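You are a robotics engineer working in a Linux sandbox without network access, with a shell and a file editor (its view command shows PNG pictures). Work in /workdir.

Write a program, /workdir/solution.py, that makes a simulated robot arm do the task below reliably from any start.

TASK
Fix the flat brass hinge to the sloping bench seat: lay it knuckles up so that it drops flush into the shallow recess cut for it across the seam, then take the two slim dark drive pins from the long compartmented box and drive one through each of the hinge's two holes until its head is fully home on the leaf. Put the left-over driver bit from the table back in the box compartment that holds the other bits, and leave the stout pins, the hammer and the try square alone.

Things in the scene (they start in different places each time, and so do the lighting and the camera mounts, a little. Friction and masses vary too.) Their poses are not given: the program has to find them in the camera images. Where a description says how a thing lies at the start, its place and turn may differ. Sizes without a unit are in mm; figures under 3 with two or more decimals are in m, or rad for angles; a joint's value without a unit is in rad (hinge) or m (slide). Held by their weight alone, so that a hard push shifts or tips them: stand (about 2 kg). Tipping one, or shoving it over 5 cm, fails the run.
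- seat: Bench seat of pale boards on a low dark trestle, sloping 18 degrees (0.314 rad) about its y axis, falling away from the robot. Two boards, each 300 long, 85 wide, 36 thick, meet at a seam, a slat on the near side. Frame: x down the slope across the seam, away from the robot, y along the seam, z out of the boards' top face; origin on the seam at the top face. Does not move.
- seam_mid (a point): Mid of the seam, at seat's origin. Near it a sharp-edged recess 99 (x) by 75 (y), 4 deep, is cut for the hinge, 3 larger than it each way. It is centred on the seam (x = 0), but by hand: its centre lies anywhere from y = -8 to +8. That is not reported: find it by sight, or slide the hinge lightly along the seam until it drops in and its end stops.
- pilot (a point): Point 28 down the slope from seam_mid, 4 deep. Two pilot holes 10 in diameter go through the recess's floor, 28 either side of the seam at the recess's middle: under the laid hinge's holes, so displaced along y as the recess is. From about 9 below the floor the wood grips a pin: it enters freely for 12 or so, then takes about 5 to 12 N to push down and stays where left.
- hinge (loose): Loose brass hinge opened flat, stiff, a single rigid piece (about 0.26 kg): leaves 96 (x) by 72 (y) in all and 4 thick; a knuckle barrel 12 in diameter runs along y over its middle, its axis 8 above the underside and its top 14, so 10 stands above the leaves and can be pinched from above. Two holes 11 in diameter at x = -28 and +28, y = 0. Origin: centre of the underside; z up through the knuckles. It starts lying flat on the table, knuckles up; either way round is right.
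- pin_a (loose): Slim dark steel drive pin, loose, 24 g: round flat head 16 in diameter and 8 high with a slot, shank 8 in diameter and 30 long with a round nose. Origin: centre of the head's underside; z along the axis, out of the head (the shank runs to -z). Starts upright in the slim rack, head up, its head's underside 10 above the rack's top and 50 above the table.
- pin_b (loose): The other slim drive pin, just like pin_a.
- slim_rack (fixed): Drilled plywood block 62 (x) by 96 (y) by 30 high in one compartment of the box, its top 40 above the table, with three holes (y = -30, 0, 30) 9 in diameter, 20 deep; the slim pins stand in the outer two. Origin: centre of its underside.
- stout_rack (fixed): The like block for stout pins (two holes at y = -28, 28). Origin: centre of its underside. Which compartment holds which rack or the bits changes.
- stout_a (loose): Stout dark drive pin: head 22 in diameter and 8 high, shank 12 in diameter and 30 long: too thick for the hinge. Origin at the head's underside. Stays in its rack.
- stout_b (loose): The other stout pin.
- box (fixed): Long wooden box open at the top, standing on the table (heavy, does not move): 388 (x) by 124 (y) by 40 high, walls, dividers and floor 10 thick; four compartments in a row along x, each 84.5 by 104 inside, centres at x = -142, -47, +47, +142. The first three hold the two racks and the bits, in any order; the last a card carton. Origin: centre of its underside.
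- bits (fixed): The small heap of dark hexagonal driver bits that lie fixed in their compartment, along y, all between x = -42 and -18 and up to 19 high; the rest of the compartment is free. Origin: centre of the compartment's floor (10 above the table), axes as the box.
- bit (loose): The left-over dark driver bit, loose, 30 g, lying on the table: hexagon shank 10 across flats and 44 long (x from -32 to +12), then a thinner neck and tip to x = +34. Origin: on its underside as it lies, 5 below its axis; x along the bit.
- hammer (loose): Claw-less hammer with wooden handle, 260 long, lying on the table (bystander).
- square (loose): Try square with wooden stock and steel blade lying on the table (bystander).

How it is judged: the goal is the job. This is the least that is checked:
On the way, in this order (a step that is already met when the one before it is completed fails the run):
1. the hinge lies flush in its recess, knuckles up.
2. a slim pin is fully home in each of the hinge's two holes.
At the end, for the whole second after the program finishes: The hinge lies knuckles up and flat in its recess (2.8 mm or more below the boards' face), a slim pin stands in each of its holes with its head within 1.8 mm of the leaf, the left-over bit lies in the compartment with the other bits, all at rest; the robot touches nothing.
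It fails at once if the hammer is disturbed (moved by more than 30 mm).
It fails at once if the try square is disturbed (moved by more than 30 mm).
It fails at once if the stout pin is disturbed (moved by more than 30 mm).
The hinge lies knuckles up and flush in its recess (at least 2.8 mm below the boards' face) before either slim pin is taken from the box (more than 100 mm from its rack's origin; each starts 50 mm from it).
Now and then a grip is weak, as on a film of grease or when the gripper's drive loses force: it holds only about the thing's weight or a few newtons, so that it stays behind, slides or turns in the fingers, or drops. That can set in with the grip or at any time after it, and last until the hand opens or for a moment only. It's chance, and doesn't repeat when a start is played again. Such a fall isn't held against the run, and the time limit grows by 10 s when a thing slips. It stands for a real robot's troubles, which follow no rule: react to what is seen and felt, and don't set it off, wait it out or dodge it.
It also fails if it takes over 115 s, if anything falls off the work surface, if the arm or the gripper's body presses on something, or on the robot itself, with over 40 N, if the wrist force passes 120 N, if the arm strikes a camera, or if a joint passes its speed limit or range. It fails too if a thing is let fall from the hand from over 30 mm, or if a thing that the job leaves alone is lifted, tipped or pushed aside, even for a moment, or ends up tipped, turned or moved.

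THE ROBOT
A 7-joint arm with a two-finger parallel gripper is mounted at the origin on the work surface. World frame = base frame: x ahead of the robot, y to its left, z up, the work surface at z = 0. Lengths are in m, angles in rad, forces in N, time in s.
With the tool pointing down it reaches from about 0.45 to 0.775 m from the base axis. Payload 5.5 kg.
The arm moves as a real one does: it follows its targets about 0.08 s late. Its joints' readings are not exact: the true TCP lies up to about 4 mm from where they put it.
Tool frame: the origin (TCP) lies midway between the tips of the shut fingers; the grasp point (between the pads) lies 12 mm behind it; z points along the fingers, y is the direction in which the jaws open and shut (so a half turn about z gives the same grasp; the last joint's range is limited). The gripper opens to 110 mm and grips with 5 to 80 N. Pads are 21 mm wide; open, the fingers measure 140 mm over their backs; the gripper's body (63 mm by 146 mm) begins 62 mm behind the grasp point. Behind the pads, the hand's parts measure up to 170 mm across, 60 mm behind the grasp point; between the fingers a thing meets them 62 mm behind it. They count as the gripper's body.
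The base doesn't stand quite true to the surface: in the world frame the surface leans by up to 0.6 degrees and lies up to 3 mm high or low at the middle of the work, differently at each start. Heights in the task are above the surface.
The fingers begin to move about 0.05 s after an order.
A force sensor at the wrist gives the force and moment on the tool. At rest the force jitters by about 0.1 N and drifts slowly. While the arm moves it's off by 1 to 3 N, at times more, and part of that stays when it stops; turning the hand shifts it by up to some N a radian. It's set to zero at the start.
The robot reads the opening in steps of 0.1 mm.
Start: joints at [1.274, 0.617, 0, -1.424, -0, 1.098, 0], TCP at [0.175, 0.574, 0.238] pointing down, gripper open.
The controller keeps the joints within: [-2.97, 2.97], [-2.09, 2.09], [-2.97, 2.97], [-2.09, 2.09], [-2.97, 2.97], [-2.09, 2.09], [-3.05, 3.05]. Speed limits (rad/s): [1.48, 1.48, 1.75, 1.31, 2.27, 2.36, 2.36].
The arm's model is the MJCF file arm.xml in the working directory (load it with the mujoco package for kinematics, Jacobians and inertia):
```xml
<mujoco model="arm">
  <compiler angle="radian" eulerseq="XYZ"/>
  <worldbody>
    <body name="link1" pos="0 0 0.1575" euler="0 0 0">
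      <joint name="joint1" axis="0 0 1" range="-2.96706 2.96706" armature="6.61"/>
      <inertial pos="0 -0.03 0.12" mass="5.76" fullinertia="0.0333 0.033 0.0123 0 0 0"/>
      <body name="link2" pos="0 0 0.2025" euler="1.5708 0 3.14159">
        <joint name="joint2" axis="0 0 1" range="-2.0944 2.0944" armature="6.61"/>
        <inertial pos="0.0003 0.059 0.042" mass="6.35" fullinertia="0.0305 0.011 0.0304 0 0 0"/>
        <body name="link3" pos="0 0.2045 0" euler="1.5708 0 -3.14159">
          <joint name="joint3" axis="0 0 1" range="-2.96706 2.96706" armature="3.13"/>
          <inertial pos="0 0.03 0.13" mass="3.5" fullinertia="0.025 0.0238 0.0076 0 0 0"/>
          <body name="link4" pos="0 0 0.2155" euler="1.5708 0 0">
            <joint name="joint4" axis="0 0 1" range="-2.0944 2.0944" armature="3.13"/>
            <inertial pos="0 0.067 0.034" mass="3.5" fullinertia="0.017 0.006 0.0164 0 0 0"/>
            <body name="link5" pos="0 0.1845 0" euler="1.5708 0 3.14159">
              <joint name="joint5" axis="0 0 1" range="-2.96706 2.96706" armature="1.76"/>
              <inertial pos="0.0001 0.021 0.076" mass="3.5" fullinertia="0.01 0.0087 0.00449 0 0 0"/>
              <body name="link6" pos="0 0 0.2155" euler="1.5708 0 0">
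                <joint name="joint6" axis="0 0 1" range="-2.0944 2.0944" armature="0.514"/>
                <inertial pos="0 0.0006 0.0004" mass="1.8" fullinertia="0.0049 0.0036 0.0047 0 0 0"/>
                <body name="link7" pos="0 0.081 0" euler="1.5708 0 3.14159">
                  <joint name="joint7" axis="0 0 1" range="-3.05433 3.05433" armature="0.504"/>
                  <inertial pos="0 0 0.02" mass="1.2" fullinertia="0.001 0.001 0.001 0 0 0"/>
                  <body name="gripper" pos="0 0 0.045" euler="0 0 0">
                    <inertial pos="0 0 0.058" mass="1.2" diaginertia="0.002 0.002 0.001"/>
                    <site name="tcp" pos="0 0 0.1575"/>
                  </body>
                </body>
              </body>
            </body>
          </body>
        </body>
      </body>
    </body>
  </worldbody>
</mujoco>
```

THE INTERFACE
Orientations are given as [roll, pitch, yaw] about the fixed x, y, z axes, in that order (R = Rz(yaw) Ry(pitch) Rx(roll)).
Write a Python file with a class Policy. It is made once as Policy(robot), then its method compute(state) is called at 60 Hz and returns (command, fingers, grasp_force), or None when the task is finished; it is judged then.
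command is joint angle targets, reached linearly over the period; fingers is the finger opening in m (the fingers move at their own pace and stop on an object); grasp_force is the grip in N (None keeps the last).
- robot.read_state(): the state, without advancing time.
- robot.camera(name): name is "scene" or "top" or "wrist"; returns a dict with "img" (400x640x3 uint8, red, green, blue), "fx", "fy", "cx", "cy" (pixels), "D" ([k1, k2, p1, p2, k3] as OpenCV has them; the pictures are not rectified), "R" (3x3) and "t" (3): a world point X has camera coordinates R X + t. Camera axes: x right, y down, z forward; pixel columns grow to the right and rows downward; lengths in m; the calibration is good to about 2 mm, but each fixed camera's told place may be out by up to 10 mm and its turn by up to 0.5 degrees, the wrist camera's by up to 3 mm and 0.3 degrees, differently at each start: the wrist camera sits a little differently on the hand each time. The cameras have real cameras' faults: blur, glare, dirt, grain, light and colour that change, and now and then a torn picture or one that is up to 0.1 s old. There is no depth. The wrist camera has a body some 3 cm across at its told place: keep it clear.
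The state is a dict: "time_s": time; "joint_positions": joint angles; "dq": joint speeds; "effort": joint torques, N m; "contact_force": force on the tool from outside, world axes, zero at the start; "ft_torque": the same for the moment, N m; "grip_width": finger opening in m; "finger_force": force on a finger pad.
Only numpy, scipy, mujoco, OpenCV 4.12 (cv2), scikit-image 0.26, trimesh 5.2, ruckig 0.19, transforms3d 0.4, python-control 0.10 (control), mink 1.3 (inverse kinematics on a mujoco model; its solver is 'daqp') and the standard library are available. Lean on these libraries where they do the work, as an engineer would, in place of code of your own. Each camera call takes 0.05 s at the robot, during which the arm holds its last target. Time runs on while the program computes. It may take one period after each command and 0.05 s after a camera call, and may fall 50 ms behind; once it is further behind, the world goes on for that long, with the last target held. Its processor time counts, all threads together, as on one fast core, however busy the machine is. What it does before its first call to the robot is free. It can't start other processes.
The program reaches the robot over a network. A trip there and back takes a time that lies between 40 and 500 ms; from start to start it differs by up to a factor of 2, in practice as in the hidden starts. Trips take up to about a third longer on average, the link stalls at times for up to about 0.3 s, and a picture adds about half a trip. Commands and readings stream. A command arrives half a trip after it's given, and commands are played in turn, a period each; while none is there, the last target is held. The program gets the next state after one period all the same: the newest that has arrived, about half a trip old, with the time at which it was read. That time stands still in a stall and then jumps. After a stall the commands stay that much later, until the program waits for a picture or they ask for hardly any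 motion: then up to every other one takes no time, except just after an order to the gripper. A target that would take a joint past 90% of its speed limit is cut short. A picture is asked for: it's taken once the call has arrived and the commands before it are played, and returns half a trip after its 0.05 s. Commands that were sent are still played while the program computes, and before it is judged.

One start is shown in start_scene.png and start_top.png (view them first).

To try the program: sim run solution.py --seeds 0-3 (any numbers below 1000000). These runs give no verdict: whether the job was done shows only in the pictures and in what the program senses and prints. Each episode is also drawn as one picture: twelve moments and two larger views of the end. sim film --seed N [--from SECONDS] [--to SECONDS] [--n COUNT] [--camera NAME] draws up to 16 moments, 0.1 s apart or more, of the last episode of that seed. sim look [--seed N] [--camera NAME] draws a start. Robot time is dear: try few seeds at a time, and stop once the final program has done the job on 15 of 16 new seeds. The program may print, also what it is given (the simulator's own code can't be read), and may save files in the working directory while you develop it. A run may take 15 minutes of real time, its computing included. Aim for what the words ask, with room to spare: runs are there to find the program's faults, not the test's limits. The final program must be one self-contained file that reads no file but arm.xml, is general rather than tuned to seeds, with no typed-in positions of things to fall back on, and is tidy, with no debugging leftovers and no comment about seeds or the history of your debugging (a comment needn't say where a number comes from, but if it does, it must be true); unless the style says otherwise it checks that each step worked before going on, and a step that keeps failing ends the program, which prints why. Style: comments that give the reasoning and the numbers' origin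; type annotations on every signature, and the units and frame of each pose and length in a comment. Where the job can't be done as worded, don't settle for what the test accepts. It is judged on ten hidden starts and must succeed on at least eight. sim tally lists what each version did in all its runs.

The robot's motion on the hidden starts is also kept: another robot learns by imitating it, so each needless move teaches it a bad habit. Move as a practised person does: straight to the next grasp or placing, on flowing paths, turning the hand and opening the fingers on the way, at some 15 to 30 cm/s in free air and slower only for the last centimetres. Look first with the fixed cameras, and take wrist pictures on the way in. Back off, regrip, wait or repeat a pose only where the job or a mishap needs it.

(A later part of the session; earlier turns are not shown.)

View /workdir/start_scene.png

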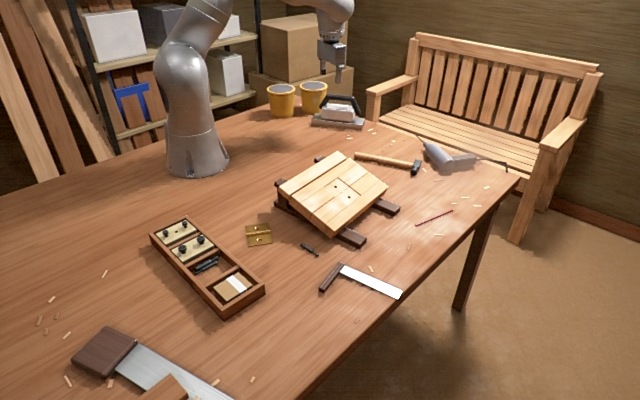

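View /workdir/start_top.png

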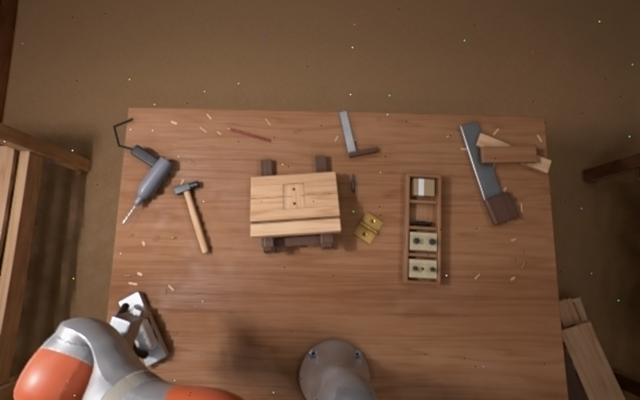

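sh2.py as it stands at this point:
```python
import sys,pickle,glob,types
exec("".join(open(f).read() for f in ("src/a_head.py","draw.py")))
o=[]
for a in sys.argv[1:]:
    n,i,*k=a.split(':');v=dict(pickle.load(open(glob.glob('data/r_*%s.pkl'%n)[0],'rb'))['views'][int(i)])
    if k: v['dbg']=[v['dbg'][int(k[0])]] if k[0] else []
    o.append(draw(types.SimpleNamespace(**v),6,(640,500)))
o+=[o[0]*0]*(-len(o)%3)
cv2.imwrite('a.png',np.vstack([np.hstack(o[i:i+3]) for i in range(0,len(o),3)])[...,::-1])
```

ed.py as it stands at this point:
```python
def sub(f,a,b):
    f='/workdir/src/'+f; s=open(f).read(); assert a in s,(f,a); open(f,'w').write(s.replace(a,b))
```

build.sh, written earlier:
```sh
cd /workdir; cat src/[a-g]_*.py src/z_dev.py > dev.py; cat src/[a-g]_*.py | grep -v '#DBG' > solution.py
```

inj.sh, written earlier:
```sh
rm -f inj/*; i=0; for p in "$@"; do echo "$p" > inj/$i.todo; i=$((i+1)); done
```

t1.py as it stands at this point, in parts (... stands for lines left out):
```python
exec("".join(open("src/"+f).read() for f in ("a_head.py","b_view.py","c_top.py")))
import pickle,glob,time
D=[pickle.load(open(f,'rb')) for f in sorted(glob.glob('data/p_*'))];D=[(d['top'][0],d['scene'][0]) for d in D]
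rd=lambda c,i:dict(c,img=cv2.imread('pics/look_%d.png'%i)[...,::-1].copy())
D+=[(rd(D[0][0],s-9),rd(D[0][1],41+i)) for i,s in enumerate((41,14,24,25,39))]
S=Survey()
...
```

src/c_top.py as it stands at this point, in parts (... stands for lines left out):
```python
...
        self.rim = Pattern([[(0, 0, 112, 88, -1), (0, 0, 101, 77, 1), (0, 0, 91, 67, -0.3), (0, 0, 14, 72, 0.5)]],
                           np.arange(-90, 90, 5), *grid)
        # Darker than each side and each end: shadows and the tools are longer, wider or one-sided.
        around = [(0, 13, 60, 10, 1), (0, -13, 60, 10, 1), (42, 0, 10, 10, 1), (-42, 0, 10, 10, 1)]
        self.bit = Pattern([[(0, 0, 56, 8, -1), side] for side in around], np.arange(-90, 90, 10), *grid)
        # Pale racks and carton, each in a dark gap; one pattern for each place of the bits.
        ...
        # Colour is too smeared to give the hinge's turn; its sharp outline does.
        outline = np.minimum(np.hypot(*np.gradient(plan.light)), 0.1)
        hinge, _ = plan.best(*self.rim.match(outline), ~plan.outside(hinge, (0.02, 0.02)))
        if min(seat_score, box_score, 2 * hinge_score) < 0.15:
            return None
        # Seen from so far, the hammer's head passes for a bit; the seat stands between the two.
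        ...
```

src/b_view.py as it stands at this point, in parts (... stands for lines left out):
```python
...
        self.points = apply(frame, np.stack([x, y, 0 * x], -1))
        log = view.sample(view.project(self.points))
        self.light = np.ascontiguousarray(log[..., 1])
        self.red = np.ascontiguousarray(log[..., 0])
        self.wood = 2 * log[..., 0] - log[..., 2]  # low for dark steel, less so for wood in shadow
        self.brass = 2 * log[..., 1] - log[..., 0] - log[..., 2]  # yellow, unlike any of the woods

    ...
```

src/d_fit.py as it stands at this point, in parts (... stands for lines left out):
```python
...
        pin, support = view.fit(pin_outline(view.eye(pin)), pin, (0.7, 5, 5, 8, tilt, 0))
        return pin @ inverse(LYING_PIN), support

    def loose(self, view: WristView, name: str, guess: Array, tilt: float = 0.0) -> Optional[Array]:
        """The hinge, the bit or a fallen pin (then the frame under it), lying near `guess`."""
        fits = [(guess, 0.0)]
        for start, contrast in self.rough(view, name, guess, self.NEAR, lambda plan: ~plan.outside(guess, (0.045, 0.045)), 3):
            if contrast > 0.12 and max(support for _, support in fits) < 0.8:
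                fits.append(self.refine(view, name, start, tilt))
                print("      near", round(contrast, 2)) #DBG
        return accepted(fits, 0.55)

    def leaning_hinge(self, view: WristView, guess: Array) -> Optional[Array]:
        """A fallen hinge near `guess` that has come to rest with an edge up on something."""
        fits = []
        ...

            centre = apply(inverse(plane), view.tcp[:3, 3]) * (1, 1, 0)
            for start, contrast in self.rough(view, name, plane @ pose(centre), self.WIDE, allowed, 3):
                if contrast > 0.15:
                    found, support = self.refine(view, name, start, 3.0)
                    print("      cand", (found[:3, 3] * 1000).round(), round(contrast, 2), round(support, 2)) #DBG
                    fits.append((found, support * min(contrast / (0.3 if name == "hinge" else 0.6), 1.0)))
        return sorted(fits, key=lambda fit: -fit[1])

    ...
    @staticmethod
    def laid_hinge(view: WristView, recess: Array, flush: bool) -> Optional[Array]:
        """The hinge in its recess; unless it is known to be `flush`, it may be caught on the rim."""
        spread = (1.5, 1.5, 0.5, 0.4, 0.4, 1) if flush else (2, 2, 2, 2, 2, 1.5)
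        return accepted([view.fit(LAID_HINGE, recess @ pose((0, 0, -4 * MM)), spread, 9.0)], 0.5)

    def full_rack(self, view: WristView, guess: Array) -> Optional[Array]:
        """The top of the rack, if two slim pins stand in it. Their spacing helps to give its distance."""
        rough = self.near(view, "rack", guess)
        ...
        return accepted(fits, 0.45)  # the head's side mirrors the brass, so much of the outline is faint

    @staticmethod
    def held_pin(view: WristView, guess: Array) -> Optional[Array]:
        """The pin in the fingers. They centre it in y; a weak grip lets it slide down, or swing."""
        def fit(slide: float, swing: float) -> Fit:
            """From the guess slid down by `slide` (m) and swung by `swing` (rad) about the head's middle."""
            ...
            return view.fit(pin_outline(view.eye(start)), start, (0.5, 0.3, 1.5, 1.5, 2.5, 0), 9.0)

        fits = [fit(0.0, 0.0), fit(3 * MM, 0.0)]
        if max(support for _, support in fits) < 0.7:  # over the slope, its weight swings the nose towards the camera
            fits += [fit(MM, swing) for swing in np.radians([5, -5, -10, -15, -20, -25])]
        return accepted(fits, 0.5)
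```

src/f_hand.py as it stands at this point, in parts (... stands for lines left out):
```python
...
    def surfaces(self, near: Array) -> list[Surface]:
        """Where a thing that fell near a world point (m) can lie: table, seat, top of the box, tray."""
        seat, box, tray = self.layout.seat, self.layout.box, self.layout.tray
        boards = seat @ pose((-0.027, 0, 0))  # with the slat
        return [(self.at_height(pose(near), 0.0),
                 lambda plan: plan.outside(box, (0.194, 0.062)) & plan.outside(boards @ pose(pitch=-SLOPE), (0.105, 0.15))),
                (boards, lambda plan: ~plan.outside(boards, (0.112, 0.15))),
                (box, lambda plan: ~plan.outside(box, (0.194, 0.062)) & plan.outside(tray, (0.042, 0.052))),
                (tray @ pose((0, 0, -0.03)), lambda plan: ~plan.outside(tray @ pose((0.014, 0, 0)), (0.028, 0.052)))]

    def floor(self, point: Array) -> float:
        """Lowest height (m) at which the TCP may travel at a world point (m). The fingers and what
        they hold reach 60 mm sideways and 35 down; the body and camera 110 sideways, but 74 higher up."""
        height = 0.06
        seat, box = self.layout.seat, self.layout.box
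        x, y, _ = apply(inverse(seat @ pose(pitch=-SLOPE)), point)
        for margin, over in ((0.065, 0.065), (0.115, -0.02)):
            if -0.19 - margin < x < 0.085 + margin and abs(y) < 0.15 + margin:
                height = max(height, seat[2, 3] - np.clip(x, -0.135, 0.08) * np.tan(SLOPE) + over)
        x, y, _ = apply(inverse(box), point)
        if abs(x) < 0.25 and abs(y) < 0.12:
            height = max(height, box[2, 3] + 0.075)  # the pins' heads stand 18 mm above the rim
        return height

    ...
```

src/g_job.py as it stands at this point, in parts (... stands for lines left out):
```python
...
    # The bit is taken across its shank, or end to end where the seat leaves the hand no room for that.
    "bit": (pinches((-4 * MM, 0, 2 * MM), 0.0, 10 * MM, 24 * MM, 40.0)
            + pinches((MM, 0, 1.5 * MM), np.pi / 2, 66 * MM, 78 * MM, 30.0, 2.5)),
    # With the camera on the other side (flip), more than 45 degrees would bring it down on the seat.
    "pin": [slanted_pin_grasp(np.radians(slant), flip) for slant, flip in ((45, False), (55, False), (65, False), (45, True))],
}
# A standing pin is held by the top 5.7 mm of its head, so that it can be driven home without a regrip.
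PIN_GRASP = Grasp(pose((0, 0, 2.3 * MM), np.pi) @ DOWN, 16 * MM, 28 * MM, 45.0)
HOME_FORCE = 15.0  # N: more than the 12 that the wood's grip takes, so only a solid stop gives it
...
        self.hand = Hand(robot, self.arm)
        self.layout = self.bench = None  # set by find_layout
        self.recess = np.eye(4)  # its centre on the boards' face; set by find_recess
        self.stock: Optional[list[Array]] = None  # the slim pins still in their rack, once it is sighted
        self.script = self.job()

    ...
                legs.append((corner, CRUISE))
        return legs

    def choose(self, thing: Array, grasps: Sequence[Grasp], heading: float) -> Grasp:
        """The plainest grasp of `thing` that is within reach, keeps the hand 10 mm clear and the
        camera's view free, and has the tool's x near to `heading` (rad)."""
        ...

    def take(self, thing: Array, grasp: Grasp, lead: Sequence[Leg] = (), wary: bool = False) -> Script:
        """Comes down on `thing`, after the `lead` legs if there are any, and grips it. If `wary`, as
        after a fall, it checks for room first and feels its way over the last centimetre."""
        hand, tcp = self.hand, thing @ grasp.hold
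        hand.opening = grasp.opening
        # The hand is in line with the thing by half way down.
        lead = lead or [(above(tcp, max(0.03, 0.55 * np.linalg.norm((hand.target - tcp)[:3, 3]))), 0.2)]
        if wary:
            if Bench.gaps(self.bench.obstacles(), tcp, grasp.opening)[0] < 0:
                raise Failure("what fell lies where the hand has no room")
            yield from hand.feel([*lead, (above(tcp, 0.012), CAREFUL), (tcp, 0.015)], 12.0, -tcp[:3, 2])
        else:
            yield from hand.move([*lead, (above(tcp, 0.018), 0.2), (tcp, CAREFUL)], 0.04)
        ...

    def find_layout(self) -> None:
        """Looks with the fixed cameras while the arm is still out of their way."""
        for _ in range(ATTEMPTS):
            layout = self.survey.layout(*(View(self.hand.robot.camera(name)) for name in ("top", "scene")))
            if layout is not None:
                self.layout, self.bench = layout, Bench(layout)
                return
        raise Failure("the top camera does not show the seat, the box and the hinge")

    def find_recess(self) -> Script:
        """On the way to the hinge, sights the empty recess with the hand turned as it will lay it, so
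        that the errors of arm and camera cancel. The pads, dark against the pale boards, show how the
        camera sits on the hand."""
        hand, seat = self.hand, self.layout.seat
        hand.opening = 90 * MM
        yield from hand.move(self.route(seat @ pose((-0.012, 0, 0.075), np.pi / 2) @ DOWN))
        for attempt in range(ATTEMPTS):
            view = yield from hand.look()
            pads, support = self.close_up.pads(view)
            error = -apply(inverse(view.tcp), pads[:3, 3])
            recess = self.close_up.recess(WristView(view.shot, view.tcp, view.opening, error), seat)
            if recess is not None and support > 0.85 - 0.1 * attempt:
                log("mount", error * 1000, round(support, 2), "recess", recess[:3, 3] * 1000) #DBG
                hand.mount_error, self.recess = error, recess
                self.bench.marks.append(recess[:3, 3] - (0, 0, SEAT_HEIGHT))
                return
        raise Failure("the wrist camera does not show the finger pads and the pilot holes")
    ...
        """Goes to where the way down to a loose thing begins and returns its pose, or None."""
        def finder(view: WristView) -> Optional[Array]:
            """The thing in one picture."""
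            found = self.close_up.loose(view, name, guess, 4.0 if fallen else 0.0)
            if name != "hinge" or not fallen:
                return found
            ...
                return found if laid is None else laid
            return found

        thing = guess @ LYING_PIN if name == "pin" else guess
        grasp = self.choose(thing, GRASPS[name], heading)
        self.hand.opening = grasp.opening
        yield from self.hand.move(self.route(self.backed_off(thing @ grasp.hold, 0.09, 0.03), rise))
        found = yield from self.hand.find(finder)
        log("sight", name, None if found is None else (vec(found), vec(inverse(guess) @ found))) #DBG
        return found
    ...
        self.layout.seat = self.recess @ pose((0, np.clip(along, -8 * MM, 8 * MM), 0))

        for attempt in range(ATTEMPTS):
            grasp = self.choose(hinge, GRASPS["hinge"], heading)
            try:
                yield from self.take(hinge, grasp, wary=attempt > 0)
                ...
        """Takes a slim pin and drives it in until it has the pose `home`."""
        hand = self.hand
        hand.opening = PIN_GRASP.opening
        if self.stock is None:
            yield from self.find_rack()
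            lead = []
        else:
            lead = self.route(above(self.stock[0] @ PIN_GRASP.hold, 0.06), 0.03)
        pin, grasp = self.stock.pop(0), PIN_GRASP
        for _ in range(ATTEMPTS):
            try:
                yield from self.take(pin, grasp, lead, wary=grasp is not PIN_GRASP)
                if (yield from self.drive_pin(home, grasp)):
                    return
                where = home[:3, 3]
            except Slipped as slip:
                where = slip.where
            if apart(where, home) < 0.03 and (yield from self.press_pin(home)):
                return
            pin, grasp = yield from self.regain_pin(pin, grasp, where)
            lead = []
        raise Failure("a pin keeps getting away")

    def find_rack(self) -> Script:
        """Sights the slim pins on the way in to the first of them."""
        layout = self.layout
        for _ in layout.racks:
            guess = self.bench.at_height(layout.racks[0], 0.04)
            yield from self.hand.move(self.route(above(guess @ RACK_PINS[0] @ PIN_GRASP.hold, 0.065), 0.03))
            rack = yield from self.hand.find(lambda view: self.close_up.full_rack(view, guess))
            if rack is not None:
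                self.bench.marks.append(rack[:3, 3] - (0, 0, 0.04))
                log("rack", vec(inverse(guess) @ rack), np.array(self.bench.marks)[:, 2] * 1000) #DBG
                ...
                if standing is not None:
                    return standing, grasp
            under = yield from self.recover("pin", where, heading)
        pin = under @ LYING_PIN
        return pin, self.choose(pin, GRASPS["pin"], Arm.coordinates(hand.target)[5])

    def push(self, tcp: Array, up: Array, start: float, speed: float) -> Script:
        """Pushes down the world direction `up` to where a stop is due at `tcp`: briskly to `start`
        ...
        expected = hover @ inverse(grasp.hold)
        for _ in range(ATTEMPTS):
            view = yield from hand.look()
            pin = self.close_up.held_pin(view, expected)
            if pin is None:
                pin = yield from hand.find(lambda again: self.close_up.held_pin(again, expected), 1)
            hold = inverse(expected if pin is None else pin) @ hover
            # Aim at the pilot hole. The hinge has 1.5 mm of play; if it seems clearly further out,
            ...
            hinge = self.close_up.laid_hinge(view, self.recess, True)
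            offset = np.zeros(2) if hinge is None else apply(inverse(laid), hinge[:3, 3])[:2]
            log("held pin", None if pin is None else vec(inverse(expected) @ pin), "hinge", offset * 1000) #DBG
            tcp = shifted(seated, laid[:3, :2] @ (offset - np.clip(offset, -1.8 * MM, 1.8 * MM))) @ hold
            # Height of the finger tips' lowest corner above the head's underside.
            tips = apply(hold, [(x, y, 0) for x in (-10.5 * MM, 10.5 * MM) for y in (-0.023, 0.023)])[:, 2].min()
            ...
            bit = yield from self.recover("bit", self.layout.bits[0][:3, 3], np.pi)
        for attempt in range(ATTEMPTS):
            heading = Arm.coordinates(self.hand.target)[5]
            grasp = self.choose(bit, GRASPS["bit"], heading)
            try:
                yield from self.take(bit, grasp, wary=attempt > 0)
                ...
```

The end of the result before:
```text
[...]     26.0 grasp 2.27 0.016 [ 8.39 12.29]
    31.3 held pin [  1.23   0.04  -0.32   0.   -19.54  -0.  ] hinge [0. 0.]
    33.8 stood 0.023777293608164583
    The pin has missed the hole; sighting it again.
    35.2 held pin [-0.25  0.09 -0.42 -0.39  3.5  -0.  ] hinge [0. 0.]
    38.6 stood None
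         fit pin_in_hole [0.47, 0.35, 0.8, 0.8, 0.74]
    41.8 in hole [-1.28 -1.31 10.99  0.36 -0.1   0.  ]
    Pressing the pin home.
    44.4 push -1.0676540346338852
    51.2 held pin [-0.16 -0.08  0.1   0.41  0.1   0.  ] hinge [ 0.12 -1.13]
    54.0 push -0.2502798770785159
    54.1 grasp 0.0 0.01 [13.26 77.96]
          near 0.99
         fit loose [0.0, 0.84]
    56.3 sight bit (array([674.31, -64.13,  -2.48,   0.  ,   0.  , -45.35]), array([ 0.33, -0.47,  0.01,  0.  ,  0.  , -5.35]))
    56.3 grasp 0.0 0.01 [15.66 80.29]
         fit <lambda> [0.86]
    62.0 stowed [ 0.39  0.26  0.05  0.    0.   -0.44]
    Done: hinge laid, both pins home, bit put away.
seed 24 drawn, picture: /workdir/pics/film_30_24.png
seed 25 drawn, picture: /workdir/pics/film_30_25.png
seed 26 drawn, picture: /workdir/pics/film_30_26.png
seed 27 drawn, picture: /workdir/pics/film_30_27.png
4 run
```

```bash
cd /workdir; python sh2.py 499709:0 499709:2 499709:3: 499106:0 499709:-1:0 499709:-2: ; (for s in $(seq 10 49); do sim look --seed $s --camera scene; done) > scenes.txt; head -2 scenes.txt
```

View /workdir/a.png

```text
picture: /workdir/pics/look_46.png
picture: /workdir/pics/look_47.png
```

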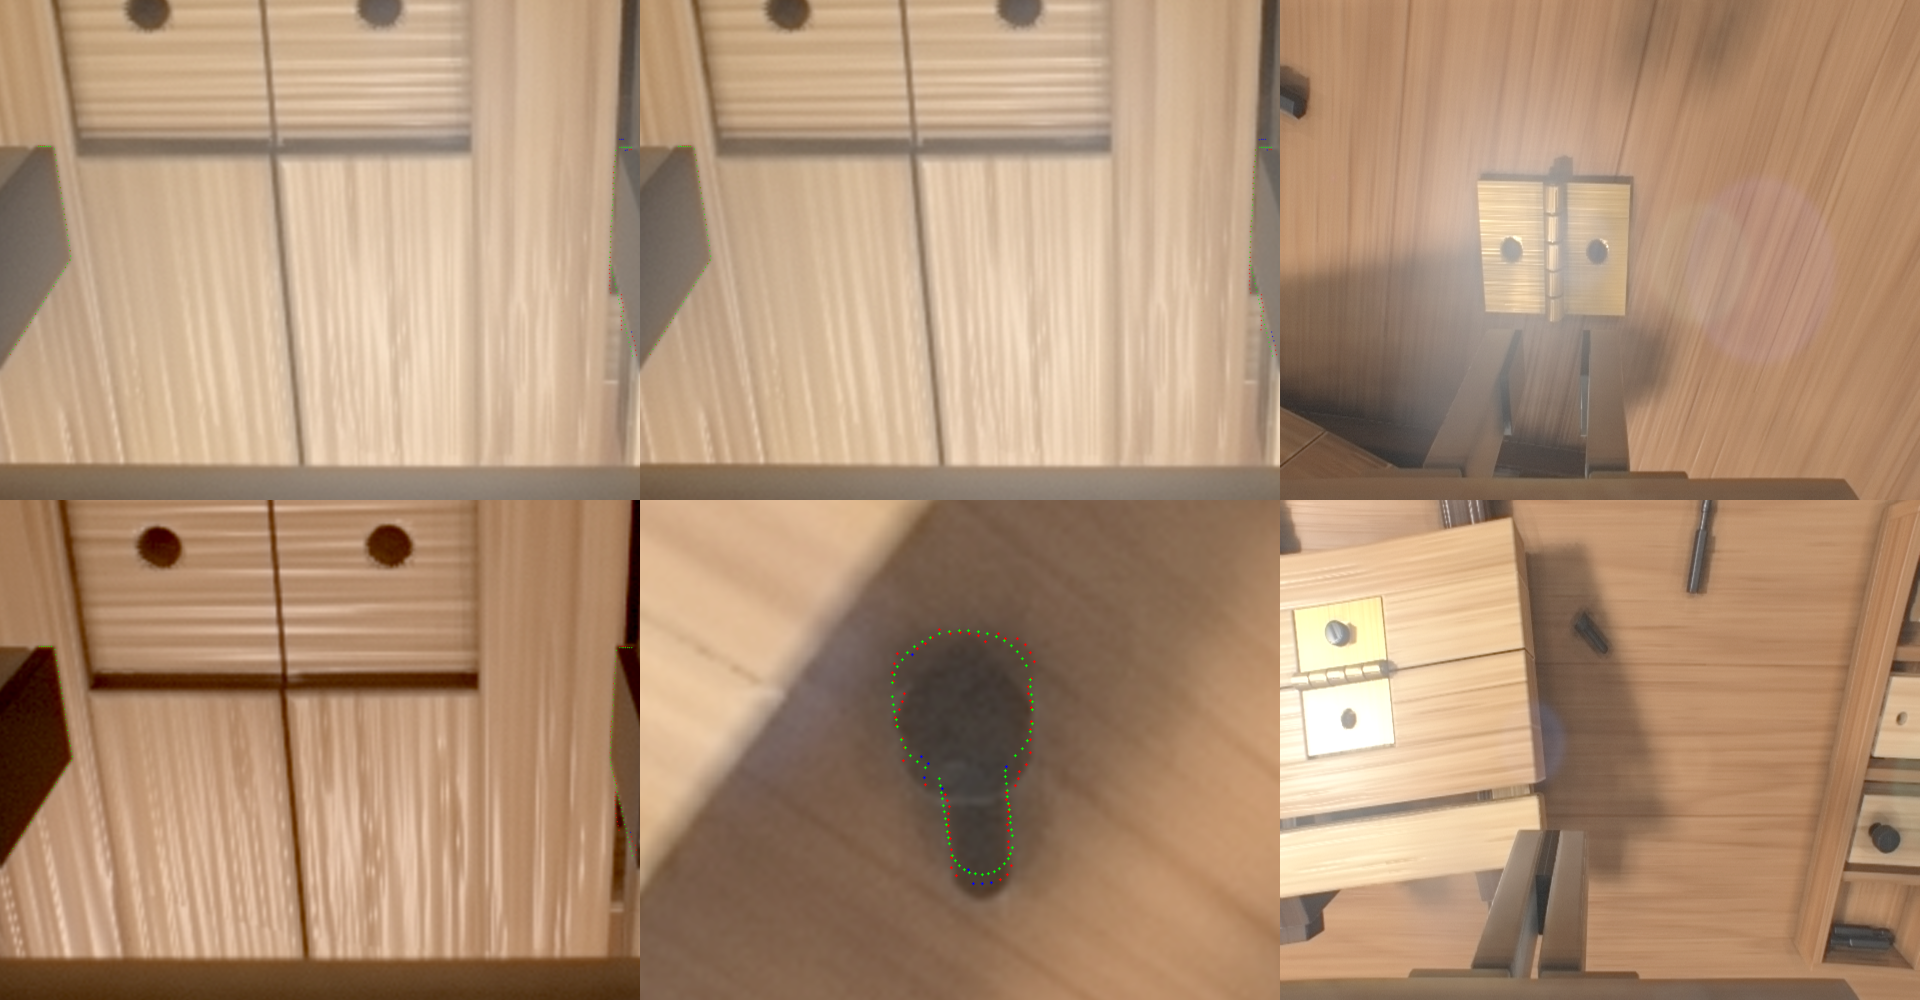

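```bash
cd /workdir; cat > t1.py <<'E'
import sys
src="".join(open("src/"+f).read() for f in ("a_head.py","b_view.py","c_top.py"))
import pickle,glob,time
D=[pickle.load(open(f,'rb')) for f in sorted(glob.glob('data/p_*'))];D=[(d['top'][0],d['scene'][0]) for d in D]
import cv2
rd=lambda c,i:dict(c,img=cv2.imread('pics/look_%d.png'%i)[...,::-1].copy())
D+=[(rd(D[0][0],s-9),rd(D[0][1],s+36)) for s in range(10,50)]
ref=None
long_=src.replace("(42, 0, 10, 10, 1), (-42, 0, 10, 10, 1)]","(42, 0, 10, 10, 1), (-42, 0, 10, 10, 1)]").replace("(0, 13, 60, 10, 1), (0, -13, 60, 10, 1)","(0, 11, 60, 6, 1), (0, -11, 60, 6, 1)")
for name,s in (('red',src),('wood',src.replace('plan.red)','plan.wood)').replace('[0].red','[0].wood')),('narrow',long_),('nw',long_.replace('plan.red)','plan.wood)').replace('[0].red','[0].wood')),('nmix',long_.replace('[0].red','[0].wood'))):
    exec(s);S=Survey();r=[];P=[]
    for a,b in D:
        L=S.layout(View(a),View(b));P.append([x[:2,3] for x in L.bits]);r.append(S.scores[0]/S.scores[1])
    P=np.array(P)
    if ref is None: ref=P[:,0].copy();ref[23]=P[23,1]
    bad=np.where(np.linalg.norm(P[:,0]-ref,axis=1)>.03)[0]
    print(name,'bad',bad+2,np.sort(r)[:8].round(2),np.median(r).round(2))
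print(ref.min(0),ref.max(0))
E
python t1.py
```

```text
red bad [25] [1.03 1.03 1.04 1.08 1.09 1.1  1.15 1.15] 1.54
wood bad [29 34] [1.08 1.13 1.13 1.14 1.21 1.25 1.28 1.33] 2.08
narrow bad [34] [1.   1.05 1.05 1.08 1.09 1.1  1.13 1.15] 1.5
nw bad [29 34] [1.02 1.08 1.11 1.19 1.24 1.24 1.28 1.34] 2.07
nmix bad [29 34] [1.03 1.08 1.08 1.11 1.15 1.15 1.21 1.25] 1.83
[ 0.5625  -0.58875] [ 0.79125 -0.0075 ]
```

```bash
cd /workdir; python - <<'E'
from ed import sub
sub('c_top.py','plan.red)','plan.wood)');sub('c_top.py','[0].red','[0].wood')
sub('c_top.py',"if min(seat_score, box_score, 2 * hinge_score) < 0.15:","if min(seat_score, box_score) < 0.15 or hinge_score < 0.04:  # a third of the least seen")
sub('b_view.py',"        self.red = np.ascontiguousarray(log[..., 0])\n","")
f='d_fit.py'
sub(f,'''guess: Array, tilt: float = 0.0) -> Optional[Array]:
        """The hinge, the bit or a fallen pin (then the frame under it), lying near `guess`."""
        fits = [(guess, 0.0)]
        for start, contrast in self.rough(view, name, guess, self.NEAR, lambda plan: ~plan.outside(guess, (0.045, 0.045)), 3):
            if contrast > 0.12 and max(support for _, support in fits) < 0.8:''','''guess: Array, within: float, tilt: float) -> Optional[Array]:
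        """The hinge, the bit or a fallen pin (then the frame under it), lying `within` (m) of `guess`
        and leaning by up to some `tilt` degrees."""
        fits = [(guess, 0.0)]
        for start, contrast in self.rough(view, name, guess, self.NEAR, lambda plan: ~plan.outside(guess, (within, within)), 3):
            # Glare can bleach the brass, but steel is always darker than wood.
            if (name == "hinge" or contrast > 0.12) and max(support for _, support in fits) < 0.8:''')
sub(f,"return accepted(fits, 0.55)\n\n    def leaning","return accepted(fits, 0.6 if name == \"hinge\" else 0.55)\n\n    def leaning")
sub(f,"if contrast > 0.15:","if contrast > 0.08:")
sub(f,'(0.3 if name == "hinge" else 0.6)','(0.2 if name == "hinge" else 0.6)')
sub(f,'''        spread = (1.5, 1.5, 0.5, 0.4, 0.4, 1) if flush else (2, 2, 2, 2, 2, 1.5)
        return accepted([view.fit(LAID_HINGE, recess @ pose((0, 0, -4 * MM)), spread, 9.0)], 0.5)''','''        spread = (1.5, 1.5, 0.5, 0.4, 0.4, 1) if flush else (2, 2, 2, 2, 2, 1.5)
        # Seen from downhill, the recess's rim is all that shows of the downhill edge.
        outline = LAID_HINGE if view.eye(recess)[0] < 0.04 else LAID_HINGE[LAID_HINGE[:, 6] != 0]
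        return accepted([view.fit(outline, recess @ pose((0, 0, -4 * MM)), spread, 9.0)], 0.5)''')
sub(f,'''def held_pin(view: WristView, guess: Array)''','''def held_pin(view: WristView, guess: Array, hanging: bool)''')
sub(f,"a weak grip lets it slide down, or swing.","a weak grip lets it slide down or, if it\n        is `hanging` straight from them, swing.")
sub(f,'''        if max(support for _, support in fits) < 0.7:  # over the slope, its weight swings the nose towards the camera
            fits += [fit(MM, swing) for swing in np.radians([5, -5, -10, -15, -20, -25])]
''','''        if hanging and max(support for _, support in fits) < 0.7:
            # Over the slope its weight swings the nose towards the camera. The hole in the background
            # can pass for such a nose, so these fits have to be clearly better.
            swung = [fit(MM, swing) for swing in np.radians([5, -5, -10, -15, -20])]
            fits += [(found, support - 0.1) for found, support in swung]
''')
f='f_hand.py'
s=open('src/'+f).read();i=s.index("        boards = seat @ pose((-0.027");j=s.index("    def floor(")
open('src/'+f,'w').write(s[:i]+'''        boards = seat @ pose((-0.027, 0, 0))  # with the slat
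        stand = seat @ pose(pitch=-SLOPE) @ pose((-0.055, 0, 0))  # with the trestle's posts
        # On the box, only the tops of the racks and carton: the dark gaps round them look like bits.
        tops = [*self.layout.racks, box @ pose((0.142, 0, 0))]
        return [(self.at_height(pose(near), 0.0),
                 lambda plan: plan.outside(box, (0.2, 0.068)) & plan.outside(stand, (0.135, 0.15))),
                (boards, lambda plan: ~plan.outside(boards, (0.112, 0.15))),
                (box, lambda plan: ~np.all([plan.outside(top, (0.027, 0.044)) for top in tops], 0)),
                (tray @ pose((0, 0, -0.03)), lambda plan: ~plan.outside(tray @ pose((0.014, 0, 0)), (0.028, 0.052)))]

    def clearing(self) -> Array:
        """A world pose on the open table between seat and box, well away from the bit, with its x
        towards the robot."""
        seat, box = self.layout.seat[:3, 3], self.layout.box[:3, 3]
        middle = seat + (box - seat) * (0.5 + 0.044 / np.linalg.norm(box - seat))  # half widths 150, 62 mm
        spots = [pose(yaw=np.arctan2(middle[1], middle[0])) @ pose((radius, 0, 0), np.pi) for radius in (0.53, 0.62)]
        return self.at_height(max(spots, key=lambda spot: np.linalg.norm((spot - self.layout.bits[0])[:2, 3])), 0.0)

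'''+s[j:])
f='g_job.py'
sub(f,"hand.opening = 90 * MM","hand.opening = 84 * MM")
sub(f,"pose((-0.012, 0, 0.075)","pose((0, 0, 0.075)")
sub(f,"support > 0.85 - 0.1 * attempt","support > 0.8 - 0.08 * attempt")
sub(f,'''    # With the camera on the other side (flip), more than 45 degrees would bring it down on the seat.
    "pin": [slanted_pin_grasp(np.radians(slant), flip) for slant, flip in ((45, False), (55, False), (65, False), (45, True))],
}
''','''    # A fallen pin likewise, in the frame under it; these only serve to sight it or to shift it.
    "pin": (pinches((15 * MM, 0, 2 * MM), 0.0, 16 * MM, 26 * MM, 45.0)
            + pinches((0, 0, 1.5 * MM), np.pi / 2, 38 * MM, 50 * MM, 30.0, 2.5)),
}
# With the camera on the other side (flip), more than 45 degrees would bring it down on the seat.
SLANTED_GRASPS = [slanted_pin_grasp(np.radians(slant), flip)
                  for slant, flip in ((45, False), (55, False), (65, False), (45, True))]
''')
s=open('src/'+f).read();i=s.index("    def choose(");j=s.index("    def take(")
s=s[:i]+'''    def best_grasp(self, thing: Array, grasps: Sequence[Grasp], heading: float) -> tuple[Optional[Grasp], float]:
        """The plainest grasp of `thing` that is within reach (None if none is), keeps the hand 10 mm
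        clear and the camera's view free, and has the tool's x near to `heading` (rad); and its clearance."""
        obstacles = np.vstack([self.bench.obstacles(), *(apply(pin, arc((0, 0, 8), 8)[:, :3]) for pin in self.stock)])

        def cost(grasp: Grasp) -> float:
            """In radians of needless turning, or what is as bad."""
            tcp = thing @ grasp.hold
            room, view = Bench.gaps(obstacles, tcp, grasp.opening)
            turning = abs(Arm.coordinates(tcp)[5] - heading)
            return grasp.cost + 0.5 * turning + max(0.0, 10 - room / MM) + 0.1 * max(0.0, -view / MM)

        for grasp in sorted(grasps, key=cost):
            tcp = thing @ grasp.hold
            if all(self.arm.reaches(goal, self.hand.q) for goal in (tcp, above(tcp, 0.05))):
                log("grasp", round(grasp.cost, 2), grasp.width, np.array(Bench.gaps(obstacles, tcp, grasp.opening)) * 1000) #DBG
                return grasp, Bench.gaps(obstacles, tcp, grasp.opening)[0]
        return None, -np.inf

    def choose(self, name: str, thing: Array, heading: float) -> Grasp:
        """The best grasp of a loose thing; gives up if the hand cannot get at it."""
        grasp, room = self.best_grasp(thing, GRASPS[name], heading)
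        if grasp is None or room < -1 * MM:
            raise Failure(f"the {name} lies where the hand cannot get at it")
        return grasp

'''+s[j:]
open('src/'+f,'w').write(s)
sub(f,'''            if Bench.gaps(self.bench.obstacles(), tcp, grasp.opening)[0] < 0:
                raise Failure("what fell lies where the hand has no room")
''','')
sub(f,"it checks for room first and feels its way","it feels its way")
sub(f,'''        thing = guess @ LYING_PIN if name == "pin" else guess
        grasp = self.choose(thing, GRASPS[name], heading)
        self.hand.opening = grasp.opening
        yield from self.hand.move(self.route(self.backed_off(thing @ grasp.hold, 0.09, 0.03), rise))
''','''        grasp, _ = self.best_grasp(guess, GRASPS[name], heading)
        if grasp is None:  # too far out to be taken from above, but it can be seen from nearer in
            bearing = np.arctan2(guess[1, 3], guess[0, 3])
            hover = pose(yaw=bearing) @ pose((np.clip(np.hypot(*guess[:2, 3]) - 0.06, 0.45, 0.75), 0, 0.1), np.pi) @ DOWN
        else:
            hover, self.hand.opening = above(guess @ grasp.hold, 0.09), grasp.opening
        yield from self.hand.move(self.route(self.backed_off(hover, 0.0, 0.03), rise))
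''')
sub(f,"self.close_up.loose(view, name, guess, 4.0 if fallen else 0.0)","self.close_up.loose(view, name, guess, *((0.025, 3.0) if fallen else (0.045, 0.0)))")
sub(f,'self.choose(hinge, GRASPS["hinge"], heading)','self.choose("hinge", hinge, heading)')
sub(f,'self.choose(bit, GRASPS["bit"], heading)','self.choose("bit", bit, heading)')
sub(f,"self.stock: Optional[list[Array]] = None  # the slim pins still in their rack, once it is sighted","self.stock: list[Array] = []  # the slim pins known to stand in their rack")
sub(f,"if self.stock is None:","if not self.stock:")
sub(f,'''        pin = under @ LYING_PIN
        return pin, self.choose(pin, GRASPS["pin"], Arm.coordinates(hand.target)[5])
''','''        for _ in range(ATTEMPTS):
            heading = Arm.coordinates(hand.target)[5]
            grasp, room = self.best_grasp(under @ LYING_PIN, SLANTED_GRASPS, heading)
            if grasp is not None and room > 3 * MM:
                return under @ LYING_PIN, grasp
            under = yield from self.shift_pin(under, heading)
        raise Failure("the fallen pin cannot be taken at a slant")

    def shift_pin(self, under: Array, heading: float) -> Script:
        """Lays a pin that fell in an awkward place out in the open. Returns the new frame under it."""
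        hand, grasp, spot = self.hand, self.choose("pin", under, heading), self.bench.clearing()
        # Nose outwards suits the slanting hand best; turn it less if this grasp cannot reach that far round.
        turns = [spot @ pose(yaw=turn) for turn in np.radians([0, 45, -45, 90, -90])]
        spot = next((turned for turned in turns if self.arm.reaches(turned @ grasp.hold, hand.q)), spot)
        tcp = shifted(spot @ grasp.hold, (0, 0, 1.5 * MM))
        try:
            yield from self.take(under, grasp, wary=True)
            yield from hand.move([*self.route(above(tcp, 0.03), 0.04, 0.02), (tcp, CAREFUL)])
        except Slipped as slip:
            return (yield from self.retrieve("pin", under, slip.where, heading))
        yield from hand.release(grasp.opening)
        return (yield from self.retrieve("pin", spot, spot[:3, 3], Arm.coordinates(tcp)[5]))
''')
sub(f,'''            lead = []
        raise Failure("a pin keeps''','''            lead = [] if grasp is PIN_GRASP else self.route(above(pin @ grasp.hold, 0.04))
        raise Failure("a pin keeps''')
sub(f,"held_pin(view, expected)","held_pin(view, expected, grasp is PIN_GRASP)")
sub(f,"held_pin(again, expected)","held_pin(again, expected, grasp is PIN_GRASP)")
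sub(f,"np.clip(offset, -1.8 * MM, 1.8 * MM)","np.clip(offset, -2 * MM, 2 * MM)")
E
sed -i "s/^for name,s in .*/for name,s in (('wood',src),):/; s/;ref\[23\]=P\[23,1\]//" t1.py; python t1.py
sh inj.sh "{3:1.9}" "{2:1.75}" "{4:1.3}" "{1:1.2}"; sh build.sh; sim run dev.py --seeds 28-31 | grep -v -E "fit (standing_pin|recess|full_rack|laid|held_pin|hinge_at)|cand.* 0\.[0-3][0-9]?$|near"
```

```text
wood bad [] [1.08 1.13 1.13 1.14 1.21 1.25 1.28 1.33] 2.08
[ 0.5625 -0.2325] [ 0.78    -0.01125]
seed 28: ran (58.12 s, 1.36 s of it while the program computed)
  peaks (forces smoothed over 0.04 s; joint_speed as a share of its limit): {'wrist_N': 36.23, 'joint_speed': 0.7}
  printed:
    data/r_1799218988116.pkl
    INJECT {4: 1.3}
    3.7 mount [ 1.13 -1.2  -2.29] 0.99 recess [596.88 249.18  77.99]
    3.7 grasp 0.0 0.012 [73.22 70.44]
         fit loose [0.0, 0.86]
    6.0 sight hinge (array([ 548.22, -102.5 ,   -0.9 ,    0.  ,    0.  ,   24.83]), array([  3.75, -11.4 ,   1.11,   0.  ,   0.  ,  -0.17]))
    6.0 grasp 0.0 0.012 [73.52 70.75]
    10.0 held hinge [-0.24  0.35  0.99 -0.62 -0.02  0.03]
    11.4 met 0.22312161907702804
    12.1 flush [ 1.49 -0.03 -3.63 -0.1  -0.09  0.05] 0.5087705964243954
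    15.5 rack [-7.8  -1.54 -0.16  0.    0.   -0.07] [-2.01 -0.9  -0.58]
    20.2 held pin [-0.08 -0.03  0.15  0.2   0.89 -0.  ] hinge [ 2.14 -0.03]
    22.9 push 0.2805553899699564
    30.6 held pin [-0.28 -0.2   0.31 -0.47 -0.08  0.  ] hinge [2.36 0.08]
    33.8 push -2.0200618988772385
         fit pin_in_hole [0.78, 0.78, 0.3, 0.25, 0.2]
    35.1 in hole [ 0.04 -0.03 -0.66  0.05 -0.02 -0.  ]
    Pressing the pin home.
    37.5 push -0.29130599348500036
    37.5 grasp 0.0 0.01 [33.63 78.19]
         fit loose [0.0, 0.85]
    40.3 sight bit (array([ 623.07, -175.49,   -0.72,    0.  ,    0.  ,   55.36]), array([-6.25,  4.74,  0.22,  0.  ,  0.  ,  5.36]))
    40.3 grasp 0.0 0.01 [33.86 81.24]
    At 43.5 s the load slipped from the fingers.
          cand [ 714. -385.   40.] 0.81 0.44
          cand [ 730. -383.   39.] 0.58 0.42
          cand [ 652. -318.   10.] 0.75 0.7
          cand [ 786. -334.   -1.] 0.33 0.5
          cand [ 727. -293.   39.] 0.7 0.42
          cand [ 711. -297.   40.] 0.55 0.5
          cand [ 659. -314.    9.] 0.48 0.59
          cand [ 659. -307.    9.] 0.42 0.49
    49.1 grasp 0.56 0.01 [-10.08  34.24]
         fit loose [0.0, 0.28, 0.14, 0.31]
         fit loose [0.0, 0.07, 0.28, 0.29]
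    52.2 sight bit None
    52.2 grasp 0.0 0.01 [-9.57 32.1 ]
         fit loose [0.0, 0.19, 0.36, 0.26]
         fit loose [0.0, 0.19, 0.4, 0.25]
    54.0 sight bit None
    54.0 grasp 0.0 0.01 [ 1.93 61.34]
         fit loose [0.0, 0.36, 0.19, 0.38]
         fit loose [0.0, 0.36, 0.28, 0.38]
    56.6 sight bit None
    Giving up: the bit is nowhere to be seen.
seed 29: ran (57.63 s, 0.29 s of it while the program computed)
  peaks (forces smoothed over 0.04 s; joint_speed as a share of its limit): {'wrist_N': 29.18, 'joint_speed': 0.7}
  printed:
    data/r_1799218988909.pkl
    INJECT {1: 1.2}
    3.5 mount [-1.74  0.5   0.74] 1.0 recess [594.57 212.18  74.87]
    3.5 grasp 0.0 0.012 [74.27 64.44]
         fit loose [0.0, 0.82]
    5.7 sight hinge (array([ 535.28, -121.38,   -1.77,    0.  ,    0.  ,   10.18]), array([6.84, 1.2 , 3.36, 0.  , 0.  , 0.18]))
    5.7 grasp 0.0 0.012 [79.4  64.14]
    At 8.6 s the load slipped from the fingers.
          cand [565.  -7.  -2.] 0.26 0.96
          cand [554.   5.   4.] 0.2 0.54
          cand [588.   7.  -0.] 0.2 0.53
    10.7 grasp 0.0 0.012 [23.14 93.14]
         fit loose [0.0, 0.93]
    12.6 sight hinge (array([563.79,  -7.43,  -2.13,  -0.13,  -0.39,   3.8 ]), array([-0.8 ,  0.03,  0.1 ,  0.42,  0.13, -0.16]))
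    12.6 flush [  25.74 -221.55  -73.21   -3.94  -17.98   12.9 ] -52.03711781226628
    12.6 grasp 0.0 0.012 [23.55 93.74]
    17.5 held hinge [-0.03  0.11  0.73 -0.41  0.51  0.14]
    18.9 met None
    19.5 flush [ 1.11 -0.17 -4.52 -0.23  0.02  0.18] -0.36048936809812915
    22.8 rack [-6.7  -1.6   2.92  0.    0.   -1.73] [-5.13 -1.77  2.43]
    27.1 held pin [-0.12 -0.1  -0.15 -0.47  0.5   0.  ] hinge [ 1.75 -0.14]
    30.4 push None
         fit pin_in_hole [0.75, 0.75, 0.55, 0.6, 0.56]
    31.6 in hole [ 0.03  0.05 -1.47 -0.07  0.08 -0.  ]
    Pressing the pin home.
    34.1 push -1.0523924247655043
    41.3 held pin [-0.26 -0.16  0.41 -0.25  0.34 -0.  ] hinge [ 2.  -0.9]
    44.6 push None
         fit pin_in_hole [0.47, 0.45, 0.42, 0.45, 0.5]
    45.8 in hole [-0.02 -0.76 19.6   1.5  -0.22 -0.  ]
    Pressing the pin home.
    48.3 push -1.0083093601280229
    48.3 grasp 0.0 0.01 [ 51.5  109.77]
         fit loose [0.0, 0.89]
    50.5 sight bit (array([687.63, -69.13,  -2.23,   0.  ,   0.  , -44.44]), array([ 6.79, -4.42,  0.08,  0.  ,  0.  , -4.44]))
    50.5 grasp 0.0 0.01 [ 51.58 115.55]
         fit <lambda> [0.85]
    56.2 stowed [-0.61  0.81  0.32  0.    0.    0.2 ]
    Done: hinge laid, both pins home, bit put away.
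seed 30: stopped at 73.98 s: the force at the wrist passed 120 N (73.98 s, 2.88 s of it while the program computed)
  peaks (forces smoothed over 0.04 s; joint_speed as a share of its limit): {'wrist_N': 147.26, 'joint_speed': 0.7}
  printed:
    data/r_1799218986596.pkl
    INJECT {3: 1.9}
    3.8 mount [-1.83  0.3  -1.68] 1.0 recess [596.32 163.83  73.23]
    3.8 grasp 0.0 0.012 [45.9  37.88]
         fit loose [0.0, 0.83]
    5.9 sight hinge (array([ 549.64, -134.53,   -3.67,    0.  ,    0.  ,  -16.25]), array([ 8.22,  6.57,  3.1 ,  0.  ,  0.  , -1.25]))
    5.9 grasp 0.0 0.012 [43.77 37.9 ]
    9.8 held hinge [ 0.08  0.55  0.11 -0.13 -0.58 -0.09]
    11.3 met None
    11.9 flush [ 0.93  0.04 -4.18 -0.17 -0.04 -0.17] -0.037919034154172415
    14.9 rack [-0.26  0.56  0.26  0.    0.   -1.34] [-6.77 -3.67 -2.46]
    19.2 held pin [-0.61 -0.09 -0.37 -0.17 -0.11 -0.  ] hinge [1.46 0.18]
    22.0 push -0.37325504735073717
    At 28.1 s the load slipped from the fingers.
          cand [603.   2.  -5.] 2.21 0.77
          cand [462. 300.  -5.] 1.73 0.57
          cand [619.  13.  -6.] 1.29 0.47
          cand [508. 199. 100.] 1.23 0.57
          cand [523.  65. 100.] 1.13 0.55
          cand [461. 178. 117.] 0.96 0.49
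          cand [ 378. -309.   38.] 0.9 0.55
          cand [ 391. -287.   38.] 0.23 0.49
          cand [ 568. -299.    7.] 0.56 0.56
    29.6 grasp 0.56 0.016 [-10.97   1.01]
         fit loose [0.0, 0.49]
         fit loose [0.0, 0.37]
    31.9 sight pin None
          cand [614.  16.  -5.] 1.0 0.51
          cand [645. -32.  -5.] 0.94 0.44
          cand [676. 241.  -6.] 0.94 0.57
          cand [672. 201.  47.] 0.67 0.5
          cand [632. 156.  61.] 0.62 0.41
          cand [ 646. -306.   38.] 0.34 0.58
          cand [ 648. -285.   37.] 0.3 0.4
          cand [ 569. -297.    7.] 0.6 0.45
          cand [429. 298.  -5.] 0.48 0.62
          cand [386. 303.  -5.] 0.29 0.43
          cand [439. 311.  -5.] 0.23 0.48
          cand [507. 174. 101.] 0.27 0.49
          cand [461. 199. 116.] 0.26 0.46
          cand [ 381. -302.   38.] 0.88 0.55
          cand [ 395. -307.   38.] 0.41 0.52
    35.8 grasp 1.68 0.016 [13.71 70.25]
         fit loose [0.0]
         fit loose [0.0]
    39.1 sight pin None
    39.1 grasp 0.0 0.016 [22.67 58.51]
         fit loose [0.0, 0.45, 0.43, 0.68]
    41.0 sight pin (array([509.11, 180.59,  99.68, -18.09,   1.02, -84.04]), array([ -18.86,    0.51,   -0.16,   -3.14,    0.6 , -178.69]))
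    41.0 grasp 2.57 0.016 [22.07 56.26]
    At 44.0 s the load slipped from the fingers.
    44.0 grasp 0.0 0.016 [22.07 60.42]
         fit loose [0.0, 0.3, 0.44, 0.35]
         fit loose [0.0, 0.31, 0.44, 0.45]
    46.0 sight pin None
          cand [650. -32.  -6.] 1.04 0.5
          cand [422.  46.  -7.] 0.8 0.67
          cand [420.  66.  -7.] 0.51 0.66
          cand [522.  68. 100.] 0.9 0.52
          cand [589. 491.  -7.] 1.42 0.65
          cand [573. 505.  -7.] 1.26 0.68
          cand [595. 476.  -6.] 0.97 0.58
          cand [652.  18.  60.] 0.8 0.6
          cand [616. 160.  66.] 0.64 0.48
          cand [630. 173.  62.] 0.52 0.47
          cand [412.  53.  -7.] 0.2 0.45
          cand [466.  -4.  -6.] 0.19 0.49
          cand [518.  74. 101.] 0.19 0.48
    52.2 grasp 0.0 0.016 [106.19 174.19]
         fit loose [0.0, 0.45, 0.47, 0.55]
         fit loose [0.0, 0.56, 0.55, 0.6]
    55.8 sight pin (array([591.06, 489.1 ,  -4.98,   0.82,  -2.95, -75.03]), array([ 19.26, -14.23,   0.18,   0.01,   0.37, -70.04]))
    55.8 grasp 2.57 0.016 [ 20.57 115.01]
    At 60.8 s the load slipped from the fingers.
          cand [526. 323.  -7.] 0.73 0.44
          cand [503. -35.  -7.] 0.72 0.74
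          cand [630. 131.  62.] 0.67 0.47
          cand [514. 179.  99.] 0.58 0.46
    63.3 grasp 1.68 0.016 [31.08  2.69]
         fit loose [0.0, 0.48, 0.41]
         fit loose [0.0, 0.4, 0.42]
    66.7 sight pin None
          cand [501. 372.  -7.] 0.75 0.5
          cand [511. 365.  -6.] 0.58 0.51
          cand [631. 114.  63.] 0.67 0.56
          cand [491. -50.  -7.] 1.26 0.72
          cand [486. -28.  -7.] 1.0 0.5
          cand [494. -67.  -7.] 0.54 0.71
          cand [490.  35. 113.] 1.73 0.68
          cand [481.  43. 115.] 1.09 0.49
          cand [475. 100. 114.] 0.39 0.5
    71.6 grasp 1.68 0.016 [19.89 -8.76]
seed 31: ran (66.93 s, 0.82 s of it while the program computed)
  peaks (forces smoothed over 0.04 s; joint_speed as a share of its limit): {'wrist_N': 40.14, 'joint_speed': 0.7}
  printed:
    data/r_1799218986613.pkl
    INJECT {2: 1.75}
    3.4 mount [ 1.38  2.27 -1.32] 0.96 recess [522.49 219.81  77.19]
    3.4 grasp 0.0 0.012 [41.61 84.27]
         fit loose [0.0, 0.88]
    5.4 sight hinge (array([468.26, -49.58,  -2.6 ,   0.  ,   0.  ,  32.32]), array([-9.21,  0.03,  0.21,  0.  ,  0.  ,  2.32]))
    5.4 grasp 0.0 0.012 [39.23 84.26]
    9.4 held hinge [ 0.11  0.39 -0.02  0.28 -0.35 -0.15]
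    10.8 met None
    11.5 flush [ 1.87 -0.08 -4.42  0.18 -0.11  0.07] -0.21456567736433652
    14.7 rack [-0.41 -0.17 -0.91  0.    0.    0.54] [-2.81 -2.6  -3.42]
    At 18.1 s the load slipped from the fingers.
          cand [527.  -6.  -3.] 1.98 0.97
          cand [443. 157. 104.] 0.58 0.58
          cand [ 460. -295.   36.] 1.49 0.58
          cand [ 554. -291.    6.] 0.49 0.45
    19.5 grasp 1.12 0.016 [ 9.45 14.69]
         fit loose [0.0, 0.95]
    21.8 sight pin (array([525.6 ,  -5.22,  -2.27,   0.72,   0.5 ,  54.74]), array([ 0.14,  1.27,  0.39, -0.03, -0.33,  0.17]))
    21.8 grasp 2.27 0.016 [-16.83 -10.17]
    21.8 grasp 1.68 0.016 [15.65 22.86]
    28.7 grasp 0.0 0.016 [53.59 72.85]
         fit loose [0.0, 0.99]
    30.2 sight pin (array([ 522.95,  -91.45,   -3.24,    0.24,    2.02, -147.05]), array([-0.74,  0.51, -0.29,  0.24,  2.02, -2.11]))
    30.2 grasp 2.27 0.016 [48.01 67.26]
    36.6 held pin [-0.17  0.03 -1.14 -0.41 -1.36 -0.  ] hinge [0. 0.]
    39.2 stood None
         fit pin_in_hole [0.28, 0.35, 0.35, 0.33, 0.43]
         fit pin_in_hole [0.3, 0.33, 0.33, 0.35, 0.5]
    42.4 in hole [ 0.24  1.44 19.47 -0.56  0.14 -0.  ]
    Pressing the pin home.
    43.9 push 8.838111178272152
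         fit pin_in_hole [0.68, 0.7, 0.45, 0.55, 0.35]
    44.9 in hole [ 1.06  0.16 -0.1   0.12  0.38 -0.  ]
    Pressing the pin home.
    47.3 push -0.15075564339372416
    54.5 held pin [-0.11 -0.13 -0.31  0.46 -0.2  -0.  ] hinge [ 3.3  -0.21]
    57.2 push -0.44825327718081914
    57.4 grasp 0.0 0.01 [41. 79.]
         fit loose [0.0, 0.88]
    60.0 sight bit (array([ 706.7 , -122.38,   -2.79,    0.  ,    0.  ,  -33.71]), array([-2.45,  1.12,  0.07,  0.  ,  0.  , -3.71]))
    60.0 grasp 0.0 0.01 [42.7  75.29]
         fit <lambda> [0.84]
    65.4 stowed [ 0.07  0.1   0.12  0.    0.   -0.46]
    Done: hinge laid, both pins home, bit put away.
seed 28 drawn, picture: /workdir/pics/film_34_28.png
seed 29 drawn, picture: /workdir/pics/film_34_29.png
seed 30 drawn, picture: /workdir/pics/film_34_30.png
seed 31 drawn, picture: /workdir/pics/film_34_31.png
4 run
```

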